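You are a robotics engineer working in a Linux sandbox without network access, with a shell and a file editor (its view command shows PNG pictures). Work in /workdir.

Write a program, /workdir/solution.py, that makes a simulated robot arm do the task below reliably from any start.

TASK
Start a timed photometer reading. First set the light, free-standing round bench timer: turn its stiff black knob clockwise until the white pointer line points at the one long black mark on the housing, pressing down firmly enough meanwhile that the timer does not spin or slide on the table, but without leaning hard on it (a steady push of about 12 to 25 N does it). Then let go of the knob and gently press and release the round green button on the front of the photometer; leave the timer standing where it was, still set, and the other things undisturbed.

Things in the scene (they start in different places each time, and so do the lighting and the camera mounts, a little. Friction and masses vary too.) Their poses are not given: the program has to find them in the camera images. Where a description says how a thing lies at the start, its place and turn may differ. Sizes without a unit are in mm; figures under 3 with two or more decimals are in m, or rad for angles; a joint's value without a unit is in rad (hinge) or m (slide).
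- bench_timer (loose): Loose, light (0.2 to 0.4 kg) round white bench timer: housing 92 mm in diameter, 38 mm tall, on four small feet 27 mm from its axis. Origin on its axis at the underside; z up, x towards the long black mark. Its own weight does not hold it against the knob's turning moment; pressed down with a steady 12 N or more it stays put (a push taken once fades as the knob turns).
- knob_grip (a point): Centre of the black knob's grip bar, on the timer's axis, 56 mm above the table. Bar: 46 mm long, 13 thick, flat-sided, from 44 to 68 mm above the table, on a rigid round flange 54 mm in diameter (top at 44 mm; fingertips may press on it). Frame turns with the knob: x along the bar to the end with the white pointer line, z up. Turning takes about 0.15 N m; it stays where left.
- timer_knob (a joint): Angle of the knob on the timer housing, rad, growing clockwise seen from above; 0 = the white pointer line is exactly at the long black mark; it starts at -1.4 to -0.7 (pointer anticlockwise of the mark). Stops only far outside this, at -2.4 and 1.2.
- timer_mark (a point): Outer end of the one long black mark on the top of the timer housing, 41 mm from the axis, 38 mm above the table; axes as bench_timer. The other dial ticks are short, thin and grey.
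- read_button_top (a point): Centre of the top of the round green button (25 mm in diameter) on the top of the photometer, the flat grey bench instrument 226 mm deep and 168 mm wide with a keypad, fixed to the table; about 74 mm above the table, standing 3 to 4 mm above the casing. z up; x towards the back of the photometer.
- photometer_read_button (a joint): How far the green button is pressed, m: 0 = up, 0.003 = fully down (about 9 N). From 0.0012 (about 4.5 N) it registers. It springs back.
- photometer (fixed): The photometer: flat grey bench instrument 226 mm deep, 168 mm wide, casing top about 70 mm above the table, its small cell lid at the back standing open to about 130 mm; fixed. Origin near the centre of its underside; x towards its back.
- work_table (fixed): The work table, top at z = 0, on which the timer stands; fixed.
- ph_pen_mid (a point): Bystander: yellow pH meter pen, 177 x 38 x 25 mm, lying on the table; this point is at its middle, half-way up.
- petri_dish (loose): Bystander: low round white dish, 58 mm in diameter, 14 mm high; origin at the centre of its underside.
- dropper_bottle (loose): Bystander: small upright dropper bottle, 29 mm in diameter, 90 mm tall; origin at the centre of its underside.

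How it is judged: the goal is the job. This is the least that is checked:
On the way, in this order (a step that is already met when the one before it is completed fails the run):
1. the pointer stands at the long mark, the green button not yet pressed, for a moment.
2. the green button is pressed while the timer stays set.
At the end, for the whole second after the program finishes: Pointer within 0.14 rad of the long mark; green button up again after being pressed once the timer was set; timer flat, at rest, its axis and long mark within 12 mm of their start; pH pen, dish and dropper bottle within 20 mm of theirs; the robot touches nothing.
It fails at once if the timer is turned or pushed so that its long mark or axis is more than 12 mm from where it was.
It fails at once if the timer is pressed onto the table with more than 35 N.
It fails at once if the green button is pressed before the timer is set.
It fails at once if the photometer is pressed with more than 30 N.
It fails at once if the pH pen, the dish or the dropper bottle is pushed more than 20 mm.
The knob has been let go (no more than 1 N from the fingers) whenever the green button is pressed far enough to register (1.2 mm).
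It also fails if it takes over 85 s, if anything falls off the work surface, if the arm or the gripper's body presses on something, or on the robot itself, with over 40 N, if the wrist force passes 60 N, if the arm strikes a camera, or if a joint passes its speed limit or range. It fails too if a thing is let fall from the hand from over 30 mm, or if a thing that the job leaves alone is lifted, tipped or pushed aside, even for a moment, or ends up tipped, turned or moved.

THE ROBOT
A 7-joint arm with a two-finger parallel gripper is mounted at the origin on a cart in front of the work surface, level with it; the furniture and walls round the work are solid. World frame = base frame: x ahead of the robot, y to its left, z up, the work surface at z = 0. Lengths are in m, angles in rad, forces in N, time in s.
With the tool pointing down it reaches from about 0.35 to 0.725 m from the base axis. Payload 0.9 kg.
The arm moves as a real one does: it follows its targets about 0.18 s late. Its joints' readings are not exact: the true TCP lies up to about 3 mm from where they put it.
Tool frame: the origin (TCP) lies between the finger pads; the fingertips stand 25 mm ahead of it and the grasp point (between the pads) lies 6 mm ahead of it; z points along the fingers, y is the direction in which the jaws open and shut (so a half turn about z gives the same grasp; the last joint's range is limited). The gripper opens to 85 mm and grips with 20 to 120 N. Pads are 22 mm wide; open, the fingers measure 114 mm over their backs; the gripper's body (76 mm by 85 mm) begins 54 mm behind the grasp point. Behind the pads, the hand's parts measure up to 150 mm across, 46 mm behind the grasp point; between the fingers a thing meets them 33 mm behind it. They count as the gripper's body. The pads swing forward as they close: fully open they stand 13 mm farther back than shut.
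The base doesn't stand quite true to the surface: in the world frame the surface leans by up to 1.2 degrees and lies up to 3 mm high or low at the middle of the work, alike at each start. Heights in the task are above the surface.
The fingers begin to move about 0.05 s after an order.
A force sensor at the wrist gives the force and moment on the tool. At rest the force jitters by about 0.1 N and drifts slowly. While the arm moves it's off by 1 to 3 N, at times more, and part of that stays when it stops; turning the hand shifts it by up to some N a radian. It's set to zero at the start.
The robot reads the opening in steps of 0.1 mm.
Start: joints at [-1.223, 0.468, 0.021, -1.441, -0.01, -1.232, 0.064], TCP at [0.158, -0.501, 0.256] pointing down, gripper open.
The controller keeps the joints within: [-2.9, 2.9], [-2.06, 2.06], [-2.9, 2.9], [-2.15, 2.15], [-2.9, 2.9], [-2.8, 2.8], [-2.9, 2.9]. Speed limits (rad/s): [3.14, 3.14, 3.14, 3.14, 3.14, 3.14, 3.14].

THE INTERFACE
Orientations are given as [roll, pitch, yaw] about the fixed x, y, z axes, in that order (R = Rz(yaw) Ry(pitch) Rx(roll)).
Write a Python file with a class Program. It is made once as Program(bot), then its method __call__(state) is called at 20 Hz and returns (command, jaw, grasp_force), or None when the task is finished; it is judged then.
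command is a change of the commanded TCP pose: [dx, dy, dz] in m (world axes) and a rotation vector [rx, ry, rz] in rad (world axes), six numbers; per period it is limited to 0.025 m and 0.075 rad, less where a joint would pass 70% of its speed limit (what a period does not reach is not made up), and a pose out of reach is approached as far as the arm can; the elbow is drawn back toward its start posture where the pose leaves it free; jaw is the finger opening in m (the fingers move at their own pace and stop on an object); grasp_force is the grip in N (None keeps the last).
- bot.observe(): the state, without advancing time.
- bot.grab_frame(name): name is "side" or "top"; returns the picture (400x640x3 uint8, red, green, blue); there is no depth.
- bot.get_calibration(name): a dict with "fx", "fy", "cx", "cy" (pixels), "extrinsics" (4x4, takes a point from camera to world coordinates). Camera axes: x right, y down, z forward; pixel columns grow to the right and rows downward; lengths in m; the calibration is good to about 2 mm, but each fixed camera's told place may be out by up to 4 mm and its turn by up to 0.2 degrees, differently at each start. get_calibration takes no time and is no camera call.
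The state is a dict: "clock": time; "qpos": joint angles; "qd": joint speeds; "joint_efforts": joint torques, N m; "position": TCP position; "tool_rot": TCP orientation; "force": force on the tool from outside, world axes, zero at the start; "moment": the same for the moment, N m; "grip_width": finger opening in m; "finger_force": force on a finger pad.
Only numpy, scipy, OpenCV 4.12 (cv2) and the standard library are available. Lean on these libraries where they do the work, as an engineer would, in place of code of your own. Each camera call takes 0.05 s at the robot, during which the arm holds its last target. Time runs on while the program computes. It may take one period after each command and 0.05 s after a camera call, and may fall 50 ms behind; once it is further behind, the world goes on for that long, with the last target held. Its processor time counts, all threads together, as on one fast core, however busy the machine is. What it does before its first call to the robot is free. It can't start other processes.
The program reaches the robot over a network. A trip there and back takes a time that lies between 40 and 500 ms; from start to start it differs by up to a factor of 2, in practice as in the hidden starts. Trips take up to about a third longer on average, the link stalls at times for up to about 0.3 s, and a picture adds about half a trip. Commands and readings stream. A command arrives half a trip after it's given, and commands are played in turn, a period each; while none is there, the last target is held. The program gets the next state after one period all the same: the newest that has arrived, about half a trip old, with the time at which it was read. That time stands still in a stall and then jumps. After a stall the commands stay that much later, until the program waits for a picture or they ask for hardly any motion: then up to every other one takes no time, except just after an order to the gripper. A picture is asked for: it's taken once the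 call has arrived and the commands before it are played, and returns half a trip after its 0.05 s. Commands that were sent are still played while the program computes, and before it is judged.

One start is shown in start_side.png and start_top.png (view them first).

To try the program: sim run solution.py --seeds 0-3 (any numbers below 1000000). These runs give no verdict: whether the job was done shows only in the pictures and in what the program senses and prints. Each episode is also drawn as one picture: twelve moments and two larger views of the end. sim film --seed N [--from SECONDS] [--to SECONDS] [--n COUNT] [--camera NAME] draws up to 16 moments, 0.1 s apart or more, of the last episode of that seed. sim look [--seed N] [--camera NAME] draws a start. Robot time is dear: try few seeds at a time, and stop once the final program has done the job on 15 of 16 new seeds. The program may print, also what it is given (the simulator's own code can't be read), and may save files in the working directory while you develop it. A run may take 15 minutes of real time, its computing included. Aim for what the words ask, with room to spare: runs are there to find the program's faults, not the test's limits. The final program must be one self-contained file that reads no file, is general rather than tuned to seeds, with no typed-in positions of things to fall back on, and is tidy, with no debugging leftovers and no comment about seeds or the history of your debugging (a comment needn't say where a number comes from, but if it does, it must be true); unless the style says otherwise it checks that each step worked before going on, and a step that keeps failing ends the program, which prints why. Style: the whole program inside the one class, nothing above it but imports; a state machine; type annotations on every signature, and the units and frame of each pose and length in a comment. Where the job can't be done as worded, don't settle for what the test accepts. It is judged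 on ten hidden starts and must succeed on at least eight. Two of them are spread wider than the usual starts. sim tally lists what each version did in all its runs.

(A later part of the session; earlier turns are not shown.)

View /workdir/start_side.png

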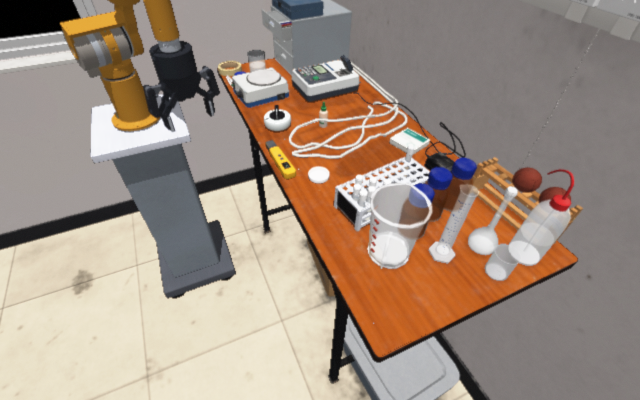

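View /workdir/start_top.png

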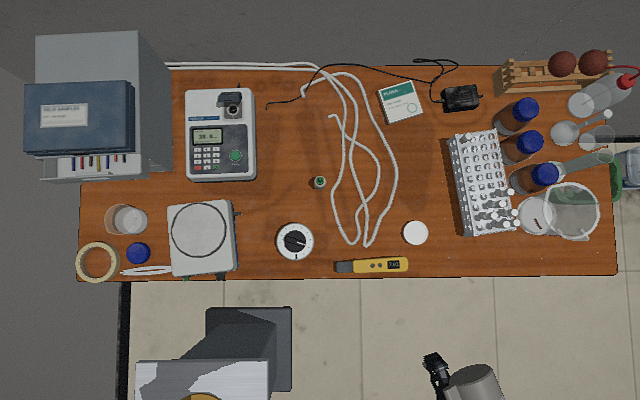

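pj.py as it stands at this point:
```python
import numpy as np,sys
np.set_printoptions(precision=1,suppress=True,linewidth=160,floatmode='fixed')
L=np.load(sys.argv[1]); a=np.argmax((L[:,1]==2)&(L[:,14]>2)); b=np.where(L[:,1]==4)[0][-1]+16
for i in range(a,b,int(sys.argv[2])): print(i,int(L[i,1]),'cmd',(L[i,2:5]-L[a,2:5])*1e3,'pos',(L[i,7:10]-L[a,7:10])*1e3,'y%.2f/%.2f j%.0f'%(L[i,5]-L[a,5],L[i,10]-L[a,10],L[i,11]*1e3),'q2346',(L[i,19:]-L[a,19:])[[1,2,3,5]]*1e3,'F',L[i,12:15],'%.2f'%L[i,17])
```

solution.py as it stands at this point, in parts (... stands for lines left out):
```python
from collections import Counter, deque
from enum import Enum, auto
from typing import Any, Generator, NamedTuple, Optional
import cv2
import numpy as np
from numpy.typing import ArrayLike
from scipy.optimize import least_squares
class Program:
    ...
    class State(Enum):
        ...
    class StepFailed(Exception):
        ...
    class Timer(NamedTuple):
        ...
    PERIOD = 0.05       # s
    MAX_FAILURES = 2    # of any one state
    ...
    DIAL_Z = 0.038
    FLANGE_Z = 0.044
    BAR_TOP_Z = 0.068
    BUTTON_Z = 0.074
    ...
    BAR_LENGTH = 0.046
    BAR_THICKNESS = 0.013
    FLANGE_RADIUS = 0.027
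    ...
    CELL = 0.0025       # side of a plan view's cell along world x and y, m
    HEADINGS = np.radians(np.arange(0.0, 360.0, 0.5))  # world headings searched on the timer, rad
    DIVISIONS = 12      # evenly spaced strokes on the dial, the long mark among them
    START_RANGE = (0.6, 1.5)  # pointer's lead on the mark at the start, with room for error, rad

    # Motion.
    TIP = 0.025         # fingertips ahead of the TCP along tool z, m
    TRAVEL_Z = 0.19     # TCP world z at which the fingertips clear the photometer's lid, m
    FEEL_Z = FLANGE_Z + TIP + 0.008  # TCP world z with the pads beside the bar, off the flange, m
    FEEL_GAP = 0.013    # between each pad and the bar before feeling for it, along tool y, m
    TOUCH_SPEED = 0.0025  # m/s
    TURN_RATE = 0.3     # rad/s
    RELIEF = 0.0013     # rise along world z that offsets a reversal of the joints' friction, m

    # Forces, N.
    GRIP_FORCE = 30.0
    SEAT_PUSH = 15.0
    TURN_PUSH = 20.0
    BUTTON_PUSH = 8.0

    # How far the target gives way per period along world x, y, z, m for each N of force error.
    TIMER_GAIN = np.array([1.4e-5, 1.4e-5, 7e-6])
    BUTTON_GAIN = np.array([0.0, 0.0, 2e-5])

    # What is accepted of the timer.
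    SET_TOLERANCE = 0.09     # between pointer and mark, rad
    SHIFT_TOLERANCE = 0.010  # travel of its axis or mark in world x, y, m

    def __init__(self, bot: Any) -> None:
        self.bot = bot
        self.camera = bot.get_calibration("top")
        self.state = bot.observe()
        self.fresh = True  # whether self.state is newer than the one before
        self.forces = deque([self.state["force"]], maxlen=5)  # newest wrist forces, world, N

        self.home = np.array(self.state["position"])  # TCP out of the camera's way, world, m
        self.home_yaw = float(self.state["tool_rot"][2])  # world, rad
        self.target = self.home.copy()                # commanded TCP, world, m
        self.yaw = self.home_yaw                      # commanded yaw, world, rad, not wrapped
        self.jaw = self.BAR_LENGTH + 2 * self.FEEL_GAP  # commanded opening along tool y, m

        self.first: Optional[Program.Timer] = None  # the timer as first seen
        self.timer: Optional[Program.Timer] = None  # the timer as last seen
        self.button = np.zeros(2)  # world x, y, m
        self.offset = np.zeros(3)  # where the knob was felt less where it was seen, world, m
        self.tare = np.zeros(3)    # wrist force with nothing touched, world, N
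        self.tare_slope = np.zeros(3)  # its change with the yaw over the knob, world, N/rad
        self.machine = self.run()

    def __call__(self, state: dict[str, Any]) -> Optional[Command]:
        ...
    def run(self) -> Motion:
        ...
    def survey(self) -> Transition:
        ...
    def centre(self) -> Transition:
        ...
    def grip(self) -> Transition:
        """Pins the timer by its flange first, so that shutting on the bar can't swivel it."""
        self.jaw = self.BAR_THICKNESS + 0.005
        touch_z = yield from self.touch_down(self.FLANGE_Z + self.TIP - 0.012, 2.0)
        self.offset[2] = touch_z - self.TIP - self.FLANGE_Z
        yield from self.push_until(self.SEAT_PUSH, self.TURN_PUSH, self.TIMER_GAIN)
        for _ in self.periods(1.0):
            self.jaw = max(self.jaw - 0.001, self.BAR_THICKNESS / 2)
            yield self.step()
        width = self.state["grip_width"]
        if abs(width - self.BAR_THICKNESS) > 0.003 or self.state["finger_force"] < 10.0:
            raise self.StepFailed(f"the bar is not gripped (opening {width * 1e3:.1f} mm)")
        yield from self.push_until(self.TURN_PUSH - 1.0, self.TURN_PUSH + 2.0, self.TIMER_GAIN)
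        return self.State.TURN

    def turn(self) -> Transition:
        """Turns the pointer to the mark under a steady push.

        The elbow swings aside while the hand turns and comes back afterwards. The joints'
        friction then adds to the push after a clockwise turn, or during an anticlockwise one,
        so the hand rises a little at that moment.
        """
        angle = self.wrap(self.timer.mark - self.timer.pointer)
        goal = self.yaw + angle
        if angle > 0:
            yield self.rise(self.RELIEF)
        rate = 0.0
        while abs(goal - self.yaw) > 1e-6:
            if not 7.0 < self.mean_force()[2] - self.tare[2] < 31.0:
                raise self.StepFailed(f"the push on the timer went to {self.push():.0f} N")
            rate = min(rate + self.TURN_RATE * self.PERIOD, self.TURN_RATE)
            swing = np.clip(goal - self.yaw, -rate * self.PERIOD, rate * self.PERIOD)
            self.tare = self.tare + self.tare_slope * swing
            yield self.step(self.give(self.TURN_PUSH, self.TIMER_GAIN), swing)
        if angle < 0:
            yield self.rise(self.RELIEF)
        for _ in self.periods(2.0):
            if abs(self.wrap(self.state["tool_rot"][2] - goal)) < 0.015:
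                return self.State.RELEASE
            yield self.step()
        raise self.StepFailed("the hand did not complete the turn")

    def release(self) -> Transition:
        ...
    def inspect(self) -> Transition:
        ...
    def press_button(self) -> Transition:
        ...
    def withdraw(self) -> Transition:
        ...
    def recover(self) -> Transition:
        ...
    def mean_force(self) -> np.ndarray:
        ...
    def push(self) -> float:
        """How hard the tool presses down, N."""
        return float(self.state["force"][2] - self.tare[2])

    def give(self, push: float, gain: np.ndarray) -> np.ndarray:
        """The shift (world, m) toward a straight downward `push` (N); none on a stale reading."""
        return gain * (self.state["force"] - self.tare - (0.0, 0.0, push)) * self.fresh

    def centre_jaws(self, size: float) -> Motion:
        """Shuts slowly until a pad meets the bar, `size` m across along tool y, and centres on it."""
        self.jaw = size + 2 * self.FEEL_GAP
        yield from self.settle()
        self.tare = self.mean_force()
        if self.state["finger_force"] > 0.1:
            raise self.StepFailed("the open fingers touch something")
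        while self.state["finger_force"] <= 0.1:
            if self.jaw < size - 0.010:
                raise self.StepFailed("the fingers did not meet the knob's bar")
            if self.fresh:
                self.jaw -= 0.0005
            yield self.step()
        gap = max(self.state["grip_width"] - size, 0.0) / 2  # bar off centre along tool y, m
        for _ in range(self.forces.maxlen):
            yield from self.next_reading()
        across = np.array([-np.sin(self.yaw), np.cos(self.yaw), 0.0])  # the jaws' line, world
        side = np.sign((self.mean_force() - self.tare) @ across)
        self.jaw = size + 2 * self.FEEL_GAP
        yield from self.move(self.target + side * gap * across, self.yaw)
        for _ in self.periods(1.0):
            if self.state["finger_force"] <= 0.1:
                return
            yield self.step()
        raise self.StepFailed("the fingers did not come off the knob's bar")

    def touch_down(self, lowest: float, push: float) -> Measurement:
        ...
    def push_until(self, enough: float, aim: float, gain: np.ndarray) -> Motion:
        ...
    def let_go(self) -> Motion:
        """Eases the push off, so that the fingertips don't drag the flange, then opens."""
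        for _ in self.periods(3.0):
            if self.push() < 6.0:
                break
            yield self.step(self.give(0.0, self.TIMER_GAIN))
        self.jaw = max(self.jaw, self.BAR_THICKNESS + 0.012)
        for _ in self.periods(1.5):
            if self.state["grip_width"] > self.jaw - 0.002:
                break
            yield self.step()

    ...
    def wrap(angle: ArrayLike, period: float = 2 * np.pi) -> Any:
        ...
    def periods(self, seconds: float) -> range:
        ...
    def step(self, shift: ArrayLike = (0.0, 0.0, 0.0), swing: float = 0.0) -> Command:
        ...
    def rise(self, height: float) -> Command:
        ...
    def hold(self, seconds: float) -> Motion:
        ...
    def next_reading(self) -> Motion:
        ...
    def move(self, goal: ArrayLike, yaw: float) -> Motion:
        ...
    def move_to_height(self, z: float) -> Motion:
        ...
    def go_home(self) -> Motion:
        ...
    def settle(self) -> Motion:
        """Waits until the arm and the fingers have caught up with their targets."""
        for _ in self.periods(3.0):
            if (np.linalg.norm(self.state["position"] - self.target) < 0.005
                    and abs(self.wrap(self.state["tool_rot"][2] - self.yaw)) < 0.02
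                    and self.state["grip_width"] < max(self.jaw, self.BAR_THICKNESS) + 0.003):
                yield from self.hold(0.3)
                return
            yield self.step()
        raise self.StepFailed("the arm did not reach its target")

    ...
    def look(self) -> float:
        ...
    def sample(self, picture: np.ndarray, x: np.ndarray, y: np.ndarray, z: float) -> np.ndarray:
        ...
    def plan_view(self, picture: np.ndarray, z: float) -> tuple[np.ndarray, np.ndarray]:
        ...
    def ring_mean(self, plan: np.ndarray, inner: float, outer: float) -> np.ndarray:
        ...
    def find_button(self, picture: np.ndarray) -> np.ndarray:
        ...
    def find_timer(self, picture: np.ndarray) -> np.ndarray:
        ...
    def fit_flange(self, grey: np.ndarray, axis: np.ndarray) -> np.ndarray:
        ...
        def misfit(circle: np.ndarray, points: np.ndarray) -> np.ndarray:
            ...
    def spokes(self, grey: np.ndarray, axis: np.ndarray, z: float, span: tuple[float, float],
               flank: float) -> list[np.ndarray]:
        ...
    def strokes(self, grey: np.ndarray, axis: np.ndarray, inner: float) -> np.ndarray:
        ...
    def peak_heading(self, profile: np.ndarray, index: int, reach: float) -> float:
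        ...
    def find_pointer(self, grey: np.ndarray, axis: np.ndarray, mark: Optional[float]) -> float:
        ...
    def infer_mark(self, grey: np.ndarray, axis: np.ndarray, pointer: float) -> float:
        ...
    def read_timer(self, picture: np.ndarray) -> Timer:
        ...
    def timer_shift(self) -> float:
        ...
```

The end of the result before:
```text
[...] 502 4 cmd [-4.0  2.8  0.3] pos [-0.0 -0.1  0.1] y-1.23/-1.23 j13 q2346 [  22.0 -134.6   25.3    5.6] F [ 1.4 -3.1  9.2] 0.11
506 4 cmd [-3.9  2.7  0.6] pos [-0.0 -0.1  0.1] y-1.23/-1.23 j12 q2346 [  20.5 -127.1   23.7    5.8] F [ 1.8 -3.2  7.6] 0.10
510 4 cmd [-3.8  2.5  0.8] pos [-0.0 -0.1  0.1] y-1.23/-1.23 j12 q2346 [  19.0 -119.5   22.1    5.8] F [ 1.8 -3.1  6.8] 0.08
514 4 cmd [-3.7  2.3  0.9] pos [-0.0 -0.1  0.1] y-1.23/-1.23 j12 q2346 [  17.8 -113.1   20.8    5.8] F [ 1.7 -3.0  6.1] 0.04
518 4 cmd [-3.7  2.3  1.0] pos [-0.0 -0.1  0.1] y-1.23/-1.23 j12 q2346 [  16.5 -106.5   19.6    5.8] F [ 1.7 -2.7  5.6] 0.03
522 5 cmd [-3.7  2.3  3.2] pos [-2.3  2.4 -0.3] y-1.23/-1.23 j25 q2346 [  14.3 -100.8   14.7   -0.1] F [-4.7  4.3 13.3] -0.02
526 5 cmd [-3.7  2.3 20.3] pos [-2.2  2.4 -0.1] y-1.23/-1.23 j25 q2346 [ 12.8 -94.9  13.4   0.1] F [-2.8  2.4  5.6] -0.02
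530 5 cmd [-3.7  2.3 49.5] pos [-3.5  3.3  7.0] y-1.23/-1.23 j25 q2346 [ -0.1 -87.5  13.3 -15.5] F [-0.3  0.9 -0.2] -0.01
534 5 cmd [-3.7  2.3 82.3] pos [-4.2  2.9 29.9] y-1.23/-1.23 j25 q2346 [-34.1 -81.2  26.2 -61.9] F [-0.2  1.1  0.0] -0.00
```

```bash
cd /workdir; python3 - <<'E'
s=open('solution.py').read()
def rep(a,b):
    global s
    assert s.count(a)==1,a
    s=s.replace(a,b)
def block(a,b,new):
    global s
    i=s.index(a);j=s.index(b,i); s=s[:i]+new+s[j:]
rep('    TURN_RATE = 0.3     # rad/s\n','    TURN_RATE = 0.3     # rad/s\n    CREEP_RATE = 0.03   # at the start of the turn, rad/s\n')
rep('SEAT_PUSH = 15.0','SEAT_PUSH = 13.0')
rep('1.4e-5, 7e-6]','1.4e-5, 1e-5]')
rep('''        self.machine = self.run()''','''        self.unloaded: Optional[np.ndarray] = None  # target that frees the pinned timer, world, m
        self.machine = self.run()''')
rep('''self.TIP - self.FLANGE_Z
''','''self.TIP - self.FLANGE_Z
        self.unloaded = self.target + (0.0, 0.0, 0.002)
''')
rep('''        The elbow swings aside while the hand turns and comes back afterwards. The joints'
        friction then adds to the push after a clockwise turn, or during an anticlockwise one,
        so the hand rises a little at that moment.
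''','''        The elbow swings aside while the hand turns and comes back afterwards, which reverses the
        joints' friction. So the turn starts at a creep, for the force loop to keep up with the
        fading push, and the hand rises a little where the friction would add to the push: after
        a clockwise turn, or before an anticlockwise one.
''')
rep('''        rate = 0.0
''','')
rep('''            rate = min(rate + self.TURN_RATE * self.PERIOD, self.TURN_RATE)
''','''            turned = abs(angle) - abs(goal - self.yaw)
            rate = np.interp(turned, (0.07, 0.25), (self.CREEP_RATE, self.TURN_RATE))
''')
block('''        for _ in self.periods(3.0):
            if self.push() < 6.0''','        self.jaw = max(self.jaw, self.BAR_THICKNESS + 0.012)','''        if self.unloaded is not None:
            for periods_left in reversed(self.periods(0.8)):
                yield self.step((self.unloaded - self.target) / (periods_left + 1))
            self.unloaded = None
''')
open('solution.py','w').write(s)
E
cat solution.py tail.txt > dev.py; sim run dev.py --seeds 2,31,59,102 | grep -v -e drawn -e printed; python3 pj.py data/log_56557.npy 4
```

```text
seed 2: ran (47.55 s)
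  peaks (forces smoothed over 0.04 s; joint_speed as a share of its limit): {'wrist_N': 23.58, 'joint_speed': 0.33}
    Timer set: pointer -0.068 rad from the mark, timer moved 0.0 mm.
    Button pressed 2.3 mm with 7.3 N.
    data/log_42685.npy axis [ 0.427 -0.188] turn 0.95 off [-2.4  0.1 -2.3] slide [0. 0.] swivel -0.001 ptr-yaw -0.084
    Fz feel 3.7 grip 21.9 turning 17.1..23.4 turn/rel max 24.8 button 7.3 q7 1.60
seed 31: ran (46.9 s)
  peaks (forces smoothed over 0.04 s; joint_speed as a share of its limit): {'wrist_N': 25.88, 'joint_speed': 0.35}
    Timer set: pointer -0.009 rad from the mark, timer moved 0.8 mm.
    Button pressed 2.2 mm with 7.1 N.
    data/log_56557.npy axis [ 0.566 -0.296] turn 0.98 off [-3.1 -1.4 -0. ] slide [ 0.2 -0.4] swivel 0.009 ptr-yaw -0.017
    Fz feel 3.9 grip 23.9 turning 5.9..24.6 turn/rel max 24.9 button 7.1 q7 1.99
seed 59: ran (46.93 s)
  peaks (forces smoothed over 0.04 s; joint_speed as a share of its limit): {'wrist_N': 26.04, 'joint_speed': 0.35}
    Timer set: pointer +0.037 rad from the mark, timer moved 0.1 mm.
    Button pressed 2.3 mm with 7.2 N.
    data/log_57185.npy axis [ 0.572 -0.301] turn 1.31 off [4.  3.9 0.1] slide [0.1 0. ] swivel -0.004 ptr-yaw 0.014
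    Fz feel 2.4 grip 21.8 turning 7.2..25.5 turn/rel max 25.5 button 7.3 q7 1.40
seed 102: ran (45.61 s)
  peaks (forces smoothed over 0.04 s; joint_speed as a share of its limit): {'wrist_N': 23.1, 'joint_speed': 0.33}
    Timer set: pointer +0.055 rad from the mark, timer moved 0.1 mm.
    Button pressed 2.4 mm with 7.1 N.
    data/log_40671.npy axis [ 0.407 -0.229] turn 1.29 off [-2.5 -2.2 -1.8] slide [ 0.  -0.1] swivel 0.003 ptr-yaw 0.042
    Fz feel 3.7 grip 21.3 turning 18.2..22.3 turn/rel max 23.7 button 7.2 q7 1.85
4 run
338 2 cmd [0.0 0.0 0.0] pos [0.0 0.0 0.0] y0.00/0.00 j18 q2346 [0.0 0.0 0.0 0.0] F [-0.7  0.6  2.7] -0.01
342 2 cmd [0.0 0.0 0.0] pos [ 0.1 -0.0 -0.1] y0.00/0.00 j18 q2346 [ 0.4 -1.6  0.4  0.4] F [-1.9  1.4  6.7] -0.02
346 2 cmd [0.0 0.0 0.0] pos [ 0.1 -0.0 -0.1] y0.00/0.00 j18 q2346 [ 0.6 -2.8  0.6  0.5] F [-2.2  1.6  7.3] -0.00
350 2 cmd [-0.1  0.1 -0.4] pos [ 0.1 -0.0 -0.1] y0.00/0.00 j18 q2346 [ 0.7 -3.6  0.8  0.5] F [-2.2  1.7  7.2] -0.02
354 2 cmd [-0.2  0.2 -0.9] pos [ 0.1 -0.0 -0.1] y0.00/0.00 j18 q2346 [ 0.8 -4.4  0.9  0.6] F [-2.4  1.9  8.2] -0.01
358 2 cmd [-0.4  0.3 -1.3] pos [ 0.1 -0.1 -0.2] y0.00/-0.00 j18 q2346 [ 0.9 -5.4  0.9  1.1] F [-3.2  2.4  9.9] -0.02
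362 2 cmd [-0.6  0.4 -1.7] pos [ 0.1 -0.1 -0.2] y0.00/-0.00 j18 q2346 [ 1.0 -6.4  0.9  1.6] F [-4.1  2.9 11.1] -0.02
366 2 cmd [-0.8  0.6 -2.0] pos [ 0.2 -0.1 -0.2] y0.00/-0.00 j18 q2346 [ 1.0 -7.3  0.9  2.0] F [-4.8  3.4 11.7] -0.01
370 2 cmd [-1.1  0.8 -2.3] pos [ 0.2 -0.2 -0.2] y0.00/-0.00 j18 q2346 [ 1.0 -8.2  0.9  2.6] F [-5.7  3.8 12.5] -0.01
374 2 cmd [-1.3  0.9 -2.5] pos [ 0.2 -0.1 -0.2] y0.00/-0.00 j18 q2346 [ 1.0 -9.0  0.5  3.3] F [-6.2  4.4 14.8] -0.03
378 2 cmd [-1.3  0.9 -2.5] pos [ 1.0 -0.1 -0.2] y0.00/0.00 j15 q2346 [ 0.9 -9.6  0.4  6.2] F [-1.9  3.6 16.8] 0.03
382 2 cmd [-1.3  0.9 -2.5] pos [ 0.8 -0.3 -0.2] y0.00/-0.00 j13 q2346 [  0.8 -10.7   0.2   6.5] F [-8.3  6.3 23.8] -0.18
386 2 cmd [-1.3  0.9 -2.5] pos [ 0.8 -0.3 -0.2] y0.00/-0.00 j13 q2346 [  0.8 -11.0   0.2   6.5] F [-7.9  6.2 23.5] -0.17
390 2 cmd [-1.3  0.9 -2.5] pos [ 0.8 -0.3 -0.2] y0.00/-0.00 j13 q2346 [  0.8 -11.4   0.2   6.6] F [-7.4  5.8 22.6] -0.16
394 3 cmd [-1.5  1.1 -2.4] pos [ 0.8 -0.2 -0.2] y-0.00/-0.00 j13 q2346 [  0.8 -11.8   0.2   6.6] F [-7.0  5.5 22.1] -0.16
398 3 cmd [-1.9  1.4 -2.4] pos [ 0.7 -0.2 -0.2] y-0.01/-0.00 j13 q2346 [  0.8 -12.4   0.2   6.7] F [-6.3  5.0 21.1] -0.15
402 3 cmd [-2.2  1.6 -2.4] pos [ 0.7 -0.2 -0.1] y-0.02/-0.00 j13 q2346 [  0.9 -14.0   0.2   6.9] F [-4.8  4.0 18.7] -0.10
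406 3 cmd [-2.4  1.9 -2.4] pos [ 0.7 -0.1 -0.2] y-0.02/-0.01 j13 q2346 [  0.8 -15.8  -0.2   7.9] F [-4.6  4.0 20.9] 0.02
410 3 cmd [-2.7  2.1 -2.3] pos [ 0.7 -0.1 -0.2] y-0.03/-0.01 j13 q2346 [  0.8 -17.6  -0.5   8.8] F [-4.5  3.7 22.5] 0.15
414 3 cmd [-2.9  2.3 -2.2] pos [ 0.6 -0.1 -0.2] y-0.03/-0.02 j13 q2346 [  0.8 -19.3  -0.8   9.7] F [-4.2  3.8 23.7] 0.15
418 3 cmd [-3.1  2.5 -2.0] pos [ 0.6 -0.1 -0.2] y-0.04/-0.03 j13 q2346 [  0.7 -20.9  -1.2  10.6] F [-3.6  3.2 23.2] 0.15
422 3 cmd [-3.3  2.6 -1.9] pos [ 0.6 -0.0 -0.2] y-0.05/-0.03 j13 q2346 [  0.3 -22.2  -2.0  11.9] F [-2.8  2.8 22.0] 0.14
426 3 cmd [-3.4  2.7 -1.9] pos [ 0.6 -0.0 -0.2] y-0.05/-0.04 j13 q2346 [  0.2 -23.3  -2.4  12.7] F [-2.2  2.1 21.4] 0.13
430 3 cmd [-3.5  2.9 -1.8] pos [ 0.5 -0.0 -0.1] y-0.06/-0.04 j13 q2346 [  0.1 -24.4  -2.7  13.4] F [-1.9  1.8 20.6] 0.14
434 3 cmd [-3.6  2.9 -1.8] pos [ 0.5  0.0 -0.1] y-0.06/-0.05 j13 q2346 [ -0.0 -25.3  -3.0  14.0] F [-1.6  1.3 20.0] 0.15
438 3 cmd [-3.7  3.0 -1.8] pos [ 0.5  0.0 -0.1] y-0.07/-0.06 j13 q2346 [ -0.1 -26.4  -3.3  14.7] F [-1.3  1.6 19.7] 0.14
442 3 cmd [-3.7  3.1 -1.9] pos [ 0.5  0.0 -0.1] y-0.08/-0.06 j13 q2346 [ -0.1 -27.3  -3.4  15.1] F [-0.9  1.1 19.5] 0.14
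446 3 cmd [-3.8  3.1 -1.9] pos [ 0.5  0.0 -0.1] y-0.08/-0.07 j13 q2346 [ -0.1 -28.2  -3.6  15.5] F [-0.9  0.8 19.4] 0.14
450 3 cmd [-3.8  3.2 -1.9] pos [ 0.5  0.1 -0.1] y-0.10/-0.07 j13 q2346 [ -0.1 -29.2  -3.6  15.9] F [-0.5  0.6 18.9] 0.13
454 3 cmd [-3.8  3.2 -2.0] pos [ 0.5  0.1 -0.1] y-0.11/-0.08 j13 q2346 [ -0.1 -30.6  -3.7  16.3] F [-0.5  0.3 17.6] 0.13
458 3 cmd [-3.8  3.2 -2.1] pos [ 0.5  0.1 -0.1] y-0.13/-0.10 j13 q2346 [ -0.1 -32.6  -3.7  16.9] F [ 0.3 -0.3 15.1] 0.14
462 3 cmd [-3.8  3.2 -2.4] pos [ 0.4  0.1 -0.0] y-0.16/-0.11 j13 q2346 [ -0.0 -35.4  -3.7  17.7] F [ 1.0 -1.1 12.3] 0.14
466 3 cmd [-3.7  3.1 -2.8] pos [0.4 0.1 0.0] y-0.19/-0.13 j12 q2346 [  0.0 -39.1  -3.8  18.8] F [ 2.3 -2.0  8.3] 0.14
470 3 cmd [-3.6  3.0 -3.3] pos [0.3 0.2 0.0] y-0.24/-0.16 j12 q2346 [  0.3 -44.0  -3.7  19.7] F [ 2.8 -2.1  9.4] 0.16
474 3 cmd [-3.4  2.9 -3.7] pos [ 0.3  0.2 -0.0] y-0.30/-0.20 j12 q2346 [  1.4 -51.3  -2.4  20.4] F [ 2.4 -1.5 13.0] 0.15
478 3 cmd [-3.3  2.8 -3.8] pos [ 0.4  0.1 -0.1] y-0.36/-0.25 j12 q2346 [  3.2 -60.8   0.3  20.2] F [-0.2 -0.1 17.2] 0.13
482 3 cmd [-3.3  2.9 -3.9] pos [ 0.5  0.1 -0.1] y-0.42/-0.31 j12 q2346 [  5.3 -71.2   3.6  19.2] F [-0.4  1.0 18.9] 0.15
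486 3 cmd [-3.4  2.9 -3.9] pos [ 0.5  0.1 -0.1] y-0.48/-0.37 j12 q2346 [  7.2 -81.0   6.5  18.5] F [-1.1  0.7 19.1] 0.15
490 3 cmd [-3.5  3.0 -4.0] pos [ 0.6  0.1 -0.1] y-0.54/-0.43 j12 q2346 [  9.0 -90.2   8.9  18.1] F [-1.1  0.5 19.2] 0.16
494 3 cmd [-3.5  3.0 -4.0] pos [ 0.6  0.1 -0.1] y-0.60/-0.49 j12 q2346 [ 10.5 -98.4  11.0  17.8] F [-0.5  0.2 19.2] 0.15
498 3 cmd [-3.5  3.0 -4.1] pos [ 0.6  0.0 -0.0] y-0.66/-0.55 j12 q2346 [  12.0 -106.6   13.0   17.5] F [-0.7  0.6 18.9] 0.14
502 3 cmd [-3.6  3.0 -4.1] pos [ 0.7  0.0 -0.0] y-0.72/-0.61 j12 q2346 [  13.4 -113.8   14.9   17.2] F [-1.1  0.5 18.2] 0.16
506 3 cmd [-3.6  3.1 -4.1] pos [ 0.7 -0.0 -0.0] y-0.78/-0.67 j12 q2346 [  14.7 -120.6   16.7   16.9] F [-0.6  0.9 19.2] 0.15
510 3 cmd [-3.6  3.2 -4.2] pos [ 0.7 -0.0 -0.0] y-0.84/-0.73 j12 q2346 [  16.0 -126.8   18.2   16.6] F [ 0.0  0.9 19.0] 0.16
514 3 cmd [-3.6  3.2 -4.2] pos [ 0.8 -0.1 -0.0] y-0.90/-0.79 j12 q2346 [  17.1 -132.5   19.7   16.4] F [-0.1  0.6 18.4] 0.15
518 3 cmd [-3.6  3.2 -4.3] pos [ 0.8 -0.1 -0.0] y-0.96/-0.85 j12 q2346 [  18.2 -137.9   21.1   16.1] F [ 0.0  0.0 18.9] 0.13
522 3 cmd [-3.6  3.2 -3.0] pos [ 0.8 -0.1 -0.0] y-0.98/-0.91 j12 q2346 [  19.3 -142.8   22.4   15.8] F [-0.1  0.5 19.3] 0.16
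526 3 cmd [-3.6  3.2 -3.0] pos [ 0.8 -0.2 -0.0] y-0.98/-0.96 j12 q2346 [  19.9 -145.5   23.2   15.5] F [ 0.1  0.1 17.9] 0.15
530 4 cmd [-2.7  2.4 -1.7] pos [ 0.9 -0.1 -0.0] y-0.98/-0.97 j12 q2346 [  19.8 -143.8   23.2   15.1] F [-0.3 -1.1 19.4] 0.14
534 4 cmd [-1.8  1.6 -0.5] pos [ 1.0 -0.1 -0.1] y-0.98/-0.98 j12 q2346 [  19.3 -135.7   23.3   13.0] F [-0.7 -0.6 23.7] 0.14
538 4 cmd [-0.9  0.8  0.8] pos [ 1.1 -0.2 -0.0] y-0.98/-0.98 j12 q2346 [  19.0 -126.5   24.7    9.0] F [-1.2 -0.4 19.9] 0.15
542 4 cmd [0.0 0.0 2.0] pos [ 1.2 -0.2  0.0] y-0.98/-0.98 j12 q2346 [  19.1 -117.8   26.6    4.4] F [-1.8 -0.2 16.0] 0.15
546 4 cmd [0.0 0.0 2.0] pos [ 1.4 -0.4  0.1] y-0.98/-0.98 j12 q2346 [  19.2 -109.5   28.7   -0.1] F [-1.5 -0.1 11.6] 0.10
550 5 cmd [0.0 0.0 4.2] pos [ 0.5  1.6 -0.2] y-0.98/-0.98 j25 q2346 [  19.0 -101.4   29.1   -8.2] F [-5.6  4.8 14.6] -0.01
554 5 cmd [ 0.0  0.0 21.2] pos [ 0.7  1.4 -0.1] y-0.98/-0.98 j25 q2346 [ 18.3 -95.5  29.0  -8.9] F [-5.6  4.3 10.7] 0.02
558 5 cmd [ 0.0  0.0 50.1] pos [0.6 1.1 3.1] y-0.98/-0.98 j25 q2346 [ 12.7 -88.0  29.0 -14.5] F [-0.6  0.0  0.2] -0.02
562 5 cmd [ 0.0  0.0 82.7] pos [-0.3  0.6 26.0] y-0.98/-0.98 j25 q2346 [-18.1 -78.3  41.4 -58.2] F [-0.6  0.3 -1.2] -0.00
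```

```bash
cd /workdir; python3 - <<'E'
import numpy as np,glob
R=[]
for f in sorted(glob.glob('data/log_*.npy')):
    L=np.load(f); T=L[L[:,1]==3]; k=np.where(np.diff(T[:,5])<-.01)[0][-1]; T=T[k-25:k-2].mean(0)
    r=np.hypot(*T[7:9]); u=T[7:9]/r; n=np.array([-u[1],u[0]]); e=(T[7:10]-T[2:5])*1e3
    print('r %.3f er %.2f et %.2f ez %.2f Fr %.1f Ft %.1f Fz %.1f  ez/r2 %.1f'%(r,e[:2]@u,e[:2]@n,e[2],T[12:14]@u,T[12:14]@n,T[14],e[2]/r/r)); R.append((r,e[2]+(20-T[14])/7))
print(np.polyfit(*np.array(R).T,1))
E
```

```text
r 0.466 er 5.13 et -1.08 ez 3.66 Fr -0.3 Ft 0.0 Fz 19.9  ez/r2 16.8
r 0.465 er 5.43 et -0.91 ez 3.73 Fr 0.3 Ft 0.3 Fz 19.6  ez/r2 17.3
r 0.470 er 4.90 et -1.20 ez 3.63 Fr -0.5 Ft 0.2 Fz 19.5  ez/r2 16.4
r 0.525 er 4.59 et -0.98 ez 4.05 Fr -0.9 Ft 0.2 Fz 19.2  ez/r2 14.7
r 0.513 er 4.70 et -1.03 ez 3.97 Fr -0.8 Ft 0.2 Fz 19.3  ez/r2 15.1
r 0.585 er 5.04 et -1.09 ez 4.91 Fr -1.2 Ft 0.2 Fz 18.5  ez/r2 14.4
r 0.601 er 5.35 et -1.30 ez 5.33 Fr -0.5 Ft 0.2 Fz 19.3  ez/r2 14.8
r 0.637 er 5.48 et -0.98 ez 5.92 Fr -0.7 Ft 0.3 Fz 18.9  ez/r2 14.6
r 0.648 er 5.54 et -1.46 ez 6.18 Fr -0.6 Ft 0.1 Fz 19.6  ez/r2 14.7
[13.89179911 -2.88129258]
```

```bash
cd /workdir; python3 - <<'E'
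s=open('solution.py').read()
def rep(a,b):
    global s
    assert s.count(a)==1,a
    s=s.replace(a,b)
def block(a,b,new):
    global s
    i=s.index(a);j=s.index(b,i); s=s[:i]+new+s[j:]
rep('    CREEP_RATE = 0.03   # at the start of the turn, rad/s\n','    RUN_IN = 0.1        # the start of the turn, over which the arm\'s flex is taken up, rad\n')
rep('self.push_until(self.TURN_PUSH - 1.0, self.TURN_PUSH + 2.0,','self.push_until(self.TURN_PUSH - 3.0, self.TURN_PUSH,')
block('        The elbow swings aside','        if angle < 0:\n            yield self.rise','''        The elbow swings aside while the hand turns and comes back afterwards, which reverses the
        joints' friction faster than the force loop can follow. So a clockwise turn, which would
        lose push, starts by leaning in, and the hand rises a little where the friction would add
        to the push: after a clockwise turn, or before an anticlockwise one.
        """
        angle = self.wrap(self.timer.mark - self.timer.pointer)
        goal = self.yaw + angle
        lean = self.state["position"] - self.flex() - self.target  # world, m
        if angle > 0:
            lean = np.zeros(3)
            yield self.rise(self.RELIEF)
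        count = int(np.ceil(abs(angle) / (self.TURN_RATE * self.PERIOD)))
        run_in = len(self.periods(self.RUN_IN / self.TURN_RATE))
        for index in range(count):
            if not 7.0 < self.mean_force()[2] - self.tare[2] < 31.0:
                raise self.StepFailed(f"the push on the timer went to {self.push():.0f} N")
            self.tare = self.tare + self.tare_slope * angle / count
            shift = lean / run_in if index < run_in else self.give(self.TURN_PUSH, self.TIMER_GAIN)
            yield self.step(shift, angle / count)
''')
rep('''    def centre_jaws(''','''    def flex(self) -> np.ndarray:
        """The TCP less its target (world, m) in a clockwise turn under a straight TURN_PUSH.

        Fitted to this arm's readings at reaches of 0.46 to 0.65 m."""
        reach = np.hypot(*self.target[:2])
        outward = np.array([*self.target[:2], 0.0]) / reach
        up = np.array([0.0, 0.0, 1.0])
        return 0.0051 * outward + 0.0011 * np.cross(outward, up) + (0.0139 * reach - 0.0029) * up

    def centre_jaws(''')
open('solution.py','w').write(s)
E
cat solution.py tail.txt > dev.py; sim run dev.py --seeds 2,31,17,47 | grep -v -e drawn -e printed; python3 pj.py data/log_56557.npy 2 | sed -n 22,75p
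```

```text
seed 2: ran (42.99 s)
  peaks (forces smoothed over 0.04 s; joint_speed as a share of its limit): {'wrist_N': 22.67, 'joint_speed': 0.33}
    Timer set: pointer -0.073 rad from the mark, timer moved 0.0 mm.
    Button pressed 2.4 mm with 7.2 N.
    data/log_42685.npy axis [ 0.427 -0.188] turn 0.95 off [-2.4  0.1 -2.3] slide [ 0. -0.] swivel -0.001 ptr-yaw -0.095
    Fz feel 3.7 grip 21.9 turning 16.9..22.8 turn/rel max 23.9 button 7.3 q7 1.60
seed 31: ran (43.86 s)
  peaks (forces smoothed over 0.04 s; joint_speed as a share of its limit): {'wrist_N': 25.88, 'joint_speed': 0.35}
    Timer set: pointer -0.009 rad from the mark, timer moved 1.1 mm.
    Button pressed 2.3 mm with 7.2 N.
    data/log_56557.npy axis [ 0.566 -0.296] turn 0.98 off [-3.1 -1.4 -0. ] slide [ 0.3 -0.4] swivel 0.014 ptr-yaw -0.012
    Fz feel 3.9 grip 23.9 turning 15.7..22.2 turn/rel max 24.6 button 7.3 q7 1.99
seed 17: ran (43.23 s)
  peaks (forces smoothed over 0.04 s; joint_speed as a share of its limit): {'wrist_N': 24.46, 'joint_speed': 0.48}
    Timer set: pointer +0.025 rad from the mark, timer moved 0.1 mm.
    Button pressed 2.4 mm with 7.2 N.
    data/log_48962.npy axis [ 0.49 -0.31] turn 1.23 off [ 4.6 -1.8 -0.1] slide [-0.1  0.1] swivel -0.003 ptr-yaw 0.002
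    Fz feel 2.0 grip 16.7 turning 15.5..22.9 turn/rel max 25.3 button 7.2 q7 2.22
seed 47: ran (43.5 s)
  peaks (forces smoothed over 0.04 s; joint_speed as a share of its limit): {'wrist_N': 26.78, 'joint_speed': 0.35}
    Timer set: pointer +0.026 rad from the mark, timer moved 1.7 mm.
    Button pressed 2.4 mm with 7.2 N.
    data/log_58311.npy axis [ 0.583 -0.269] turn 0.72 off [-1.4 -2.6 -0.3] slide [-0.4  1.7] swivel -0.003 ptr-yaw 0.001
    Fz feel 3.4 grip 24.2 turning 16.9..22.9 turn/rel max 22.9 button 7.2 q7 1.97
4 run
380 2 cmd [-1.3  0.9 -2.5] pos [ 1.1 -0.1 -0.2] y0.00/0.00 j14 q2346 [ 0.9 -9.9  0.3  6.8] F [-5.4  4.1 18.5] -0.06
382 2 cmd [-1.3  0.9 -2.5] pos [ 0.8 -0.3 -0.2] y0.00/-0.00 j13 q2346 [  0.8 -10.7   0.2   6.5] F [-8.3  6.3 23.8] -0.18
384 2 cmd [-1.3  0.9 -2.5] pos [ 0.8 -0.3 -0.2] y0.00/-0.00 j13 q2346 [  0.8 -10.8   0.2   6.5] F [-8.1  6.4 23.9] -0.17
386 2 cmd [-1.3  0.9 -2.5] pos [ 0.8 -0.3 -0.2] y0.00/-0.00 j13 q2346 [  0.8 -11.0   0.2   6.5] F [-7.9  6.2 23.5] -0.17
388 2 cmd [-1.3  0.9 -2.5] pos [ 0.8 -0.3 -0.2] y0.00/-0.00 j13 q2346 [  0.8 -11.2   0.2   6.6] F [-7.6  5.9 22.9] -0.16
390 2 cmd [-1.3  0.9 -2.5] pos [ 0.8 -0.3 -0.2] y0.00/-0.00 j13 q2346 [  0.8 -11.4   0.2   6.6] F [-7.4  5.8 22.6] -0.16
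392 2 cmd [-1.3  0.9 -2.5] pos [ 0.8 -0.3 -0.2] y0.00/-0.00 j13 q2346 [  0.8 -11.6   0.2   6.6] F [-7.1  5.5 22.3] -0.13
394 3 cmd [-1.8  1.5 -3.0] pos [ 0.8 -0.2 -0.2] y-0.03/-0.00 j13 q2346 [  0.8 -11.8   0.2   6.6] F [-7.0  5.5 22.1] -0.16
396 3 cmd [-2.3  2.0 -3.5] pos [ 0.8 -0.2 -0.2] y-0.06/-0.00 j13 q2346 [  0.8 -12.1   0.2   6.6] F [-6.7  5.2 21.6] -0.17
398 3 cmd [-2.8  2.5 -4.0] pos [ 0.7 -0.1 -0.1] y-0.09/-0.01 j13 q2346 [  0.9 -14.6   0.2   7.1] F [-4.5  3.5 18.2] 0.03
400 3 cmd [-3.2  2.8 -4.3] pos [ 0.7 -0.1 -0.1] y-0.12/-0.03 j13 q2346 [  0.9 -20.1  -0.1   9.1] F [-4.5  3.2 16.3] 0.13
402 3 cmd [-3.3  2.9 -4.4] pos [ 0.6 -0.0 -0.1] y-0.15/-0.06 j13 q2346 [  0.9 -26.9  -0.8  11.9] F [-3.1  2.3 16.0] 0.14
404 3 cmd [-3.3  2.9 -4.4] pos [ 0.6 -0.0 -0.1] y-0.18/-0.08 j13 q2346 [  1.1 -33.3  -1.2  14.3] F [-2.7  1.7 16.9] 0.13
406 3 cmd [-3.4  3.0 -4.5] pos [ 0.5  0.0 -0.1] y-0.21/-0.11 j13 q2346 [  1.5 -39.9  -1.1  16.1] F [-1.6  1.4 18.4] 0.15
408 3 cmd [-3.4  3.0 -4.5] pos [ 0.5  0.1 -0.1] y-0.24/-0.14 j13 q2346 [  1.9 -46.7  -1.0  17.9] F [-0.4  0.4 19.7] 0.13
410 3 cmd [-3.4  3.0 -4.5] pos [ 0.5  0.1 -0.1] y-0.27/-0.17 j13 q2346 [  2.4 -52.2  -0.6  19.0] F [ 0.2 -0.3 19.6] 0.15
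412 3 cmd [-3.4  3.0 -4.5] pos [ 0.5  0.1 -0.1] y-0.30/-0.20 j13 q2346 [  3.3 -58.4   0.8  19.2] F [ 0.5  0.8 19.6] 0.14
414 3 cmd [-3.4  3.0 -4.5] pos [ 0.5  0.1 -0.1] y-0.33/-0.23 j13 q2346 [  4.3 -63.9   2.1  19.1] F [ 0.1  0.5 19.3] 0.16
416 3 cmd [-3.4  3.0 -4.5] pos [ 0.5  0.1 -0.1] y-0.36/-0.26 j13 q2346 [  5.2 -69.2   3.4  19.1] F [ 0.0  1.1 20.4] 0.15
418 3 cmd [-3.4  3.1 -4.5] pos [ 0.6  0.1 -0.1] y-0.39/-0.29 j13 q2346 [  6.1 -74.3   4.7  19.1] F [-0.5  0.6 20.3] 0.16
420 3 cmd [-3.4  3.1 -4.5] pos [ 0.6  0.1 -0.1] y-0.41/-0.30 j13 q2346 [  6.4 -76.3   5.2  19.1] F [-0.7  1.2 20.9] 0.14
422 3 cmd [-3.4  3.1 -4.5] pos [ 0.6  0.0 -0.1] y-0.44/-0.35 j13 q2346 [  7.7 -83.8   7.0  19.0] F [-1.2  1.6 21.3] 0.15
424 3 cmd [-3.4  3.1 -4.4] pos [ 0.6  0.0 -0.1] y-0.47/-0.37 j13 q2346 [  8.3 -87.1   7.8  19.0] F [-1.4  1.0 21.8] 0.15
426 3 cmd [-3.5  3.2 -4.4] pos [ 0.6  0.0 -0.1] y-0.50/-0.40 j13 q2346 [  9.0 -91.1   8.7  18.9] F [-0.9  0.9 21.5] 0.14
428 3 cmd [-3.5  3.2 -4.4] pos [ 0.7  0.0 -0.1] y-0.53/-0.43 j13 q2346 [  9.8 -95.0   9.8  18.8] F [-1.7  1.0 21.5] 0.12
430 3 cmd [-3.6  3.2 -4.3] pos [ 0.7  0.0 -0.1] y-0.56/-0.45 j13 q2346 [ 10.5 -99.0  10.8  18.6] F [-1.3  1.1 21.0] 0.15
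432 3 cmd [-3.6  3.3 -4.3] pos [ 0.7  0.0 -0.1] y-0.59/-0.48 j13 q2346 [  11.1 -102.6   11.6   18.6] F [-0.8  0.7 20.3] 0.14
434 3 cmd [-3.6  3.3 -4.3] pos [ 0.7  0.0 -0.1] y-0.62/-0.50 j13 q2346 [  11.6 -105.4   12.3   18.5] F [-1.0  0.0 20.0] 0.16
436 3 cmd [-3.6  3.3 -4.3] pos [ 0.7  0.0 -0.1] y-0.65/-0.54 j13 q2346 [  12.5 -110.3   13.5   18.4] F [-0.9  1.0 20.2] 0.14
438 3 cmd [-3.7  3.3 -4.3] pos [ 0.7 -0.0 -0.1] y-0.68/-0.57 j13 q2346 [  13.2 -113.8   14.3   18.3] F [-0.7  1.5 19.9] 0.15
440 3 cmd [-3.7  3.3 -4.3] pos [ 0.8 -0.0 -0.0] y-0.71/-0.60 j13 q2346 [  13.8 -117.1   15.2   18.2] F [-0.3  0.4 19.7] 0.15
442 3 cmd [-3.7  3.3 -4.3] pos [ 0.8 -0.0 -0.0] y-0.74/-0.63 j13 q2346 [  14.4 -120.1   15.9   18.1] F [-0.2  0.7 19.8] 0.15
444 3 cmd [-3.7  3.3 -4.3] pos [ 0.8 -0.0 -0.0] y-0.77/-0.66 j13 q2346 [  15.1 -123.5   16.8   17.9] F [-0.4  0.2 19.9] 0.15
446 3 cmd [-3.7  3.4 -4.4] pos [ 0.8 -0.0 -0.0] y-0.80/-0.69 j13 q2346 [  15.6 -126.2   17.5   17.8] F [-0.3  0.4 19.5] 0.15
448 3 cmd [-3.7  3.4 -4.4] pos [ 0.8 -0.1 -0.0] y-0.83/-0.72 j13 q2346 [  16.2 -129.3   18.3   17.6] F [ 0.4  0.9 18.9] 0.14
450 3 cmd [-3.7  3.4 -4.4] pos [ 0.8 -0.1 -0.0] y-0.86/-0.75 j13 q2346 [  16.8 -132.1   19.0   17.5] F [ 0.2  0.3 19.7] 0.14
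452 3 cmd [-3.7  3.4 -4.4] pos [ 0.8 -0.1 -0.0] y-0.89/-0.78 j13 q2346 [  17.3 -134.5   19.7   17.3] F [ 0.4  0.2 19.1] 0.15
454 3 cmd [-3.7  3.4 -4.4] pos [ 0.9 -0.1 -0.0] y-0.92/-0.81 j13 q2346 [  17.9 -137.3   20.4   17.2] F [-0.4  0.1 19.3] 0.15
456 3 cmd [-3.7  3.4 -4.4] pos [ 0.9 -0.1 -0.0] y-0.95/-0.84 j13 q2346 [  18.4 -139.7   21.1   17.0] F [-0.1 -0.1 19.3] 0.15
458 3 cmd [-3.7  3.4 -4.4] pos [ 0.9 -0.1 -0.0] y-0.98/-0.87 j13 q2346 [  18.9 -142.1   21.8   16.8] F [ 0.1 -0.1 18.7] 0.15
460 3 cmd [-3.7  3.4 -3.1] pos [ 0.9 -0.2 -0.0] y-0.98/-0.90 j13 q2346 [  19.4 -144.4   22.4   16.6] F [ 0.2  0.0 19.1] 0.15
462 3 cmd [-3.7  3.4 -3.1] pos [ 0.9 -0.2 -0.0] y-0.98/-0.93 j13 q2346 [  19.9 -146.5   23.0   16.4] F [-0.1 -0.3 19.2] 0.15
464 3 cmd [-3.7  3.4 -3.1] pos [ 0.9 -0.2  0.0] y-0.98/-0.95 j13 q2346 [  20.2 -147.8   23.4   16.3] F [ 0.9 -0.4 17.0] 0.16
466 4 cmd [-3.4  3.2 -2.8] pos [ 0.9 -0.2  0.0] y-0.98/-0.97 j13 q2346 [  20.2 -147.8   23.4   16.2] F [ 1.5 -1.1 16.6] 0.16
468 4 cmd [-3.0  2.8 -2.2] pos [ 0.9 -0.2  0.0] y-0.98/-0.97 j13 q2346 [  20.2 -147.3   23.4   16.1] F [ 1.0 -1.4 17.1] 0.16
470 4 cmd [-2.5  2.3 -1.5] pos [ 1.0 -0.1 -0.0] y-0.98/-0.97 j13 q2346 [  20.1 -144.4   23.5   15.4] F [-0.5 -1.4 21.3] 0.16
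472 4 cmd [-2.1  1.9 -0.9] pos [ 1.1 -0.1 -0.1] y-0.98/-0.97 j13 q2346 [  19.8 -140.3   23.5   14.3] F [-0.7 -0.9 24.6] 0.14
474 4 cmd [-1.6  1.5 -0.3] pos [ 1.1 -0.2 -0.1] y-0.98/-0.98 j13 q2346 [  19.4 -135.2   23.7   12.8] F [-0.8 -0.8 22.6] 0.16
476 4 cmd [-1.1  1.1  0.4] pos [ 1.1 -0.2 -0.0] y-0.98/-0.98 j13 q2346 [  19.3 -130.6   24.5   10.7] F [-0.8 -0.6 20.9] 0.14
478 4 cmd [-0.7  0.6  1.0] pos [ 1.2 -0.2 -0.0] y-0.98/-0.98 j13 q2346 [  19.3 -126.0   25.4    8.4] F [-1.1 -0.5 19.2] 0.14
480 4 cmd [-0.2  0.2  1.7] pos [ 1.2 -0.3 -0.0] y-0.98/-0.98 j13 q2346 [  19.3 -122.3   26.2    6.4] F [-1.2 -0.2 17.5] 0.13
482 4 cmd [0.0 0.0 2.0] pos [ 1.3 -0.3  0.0] y-0.98/-0.98 j13 q2346 [  19.4 -117.2   27.5    3.6] F [-1.1  0.0 15.1] 0.14
484 4 cmd [0.0 0.0 2.0] pos [ 1.4 -0.3  0.1] y-0.98/-0.98 j13 q2346 [  19.4 -113.3   28.4    1.5] F [-1.1  0.0 12.8] 0.09
486 4 cmd [0.0 0.0 2.0] pos [ 1.5 -0.3  0.1] y-0.98/-0.98 j14 q2346 [  19.5 -108.8   29.6   -1.1] F [-1.4  2.2  9.7] 0.01
```

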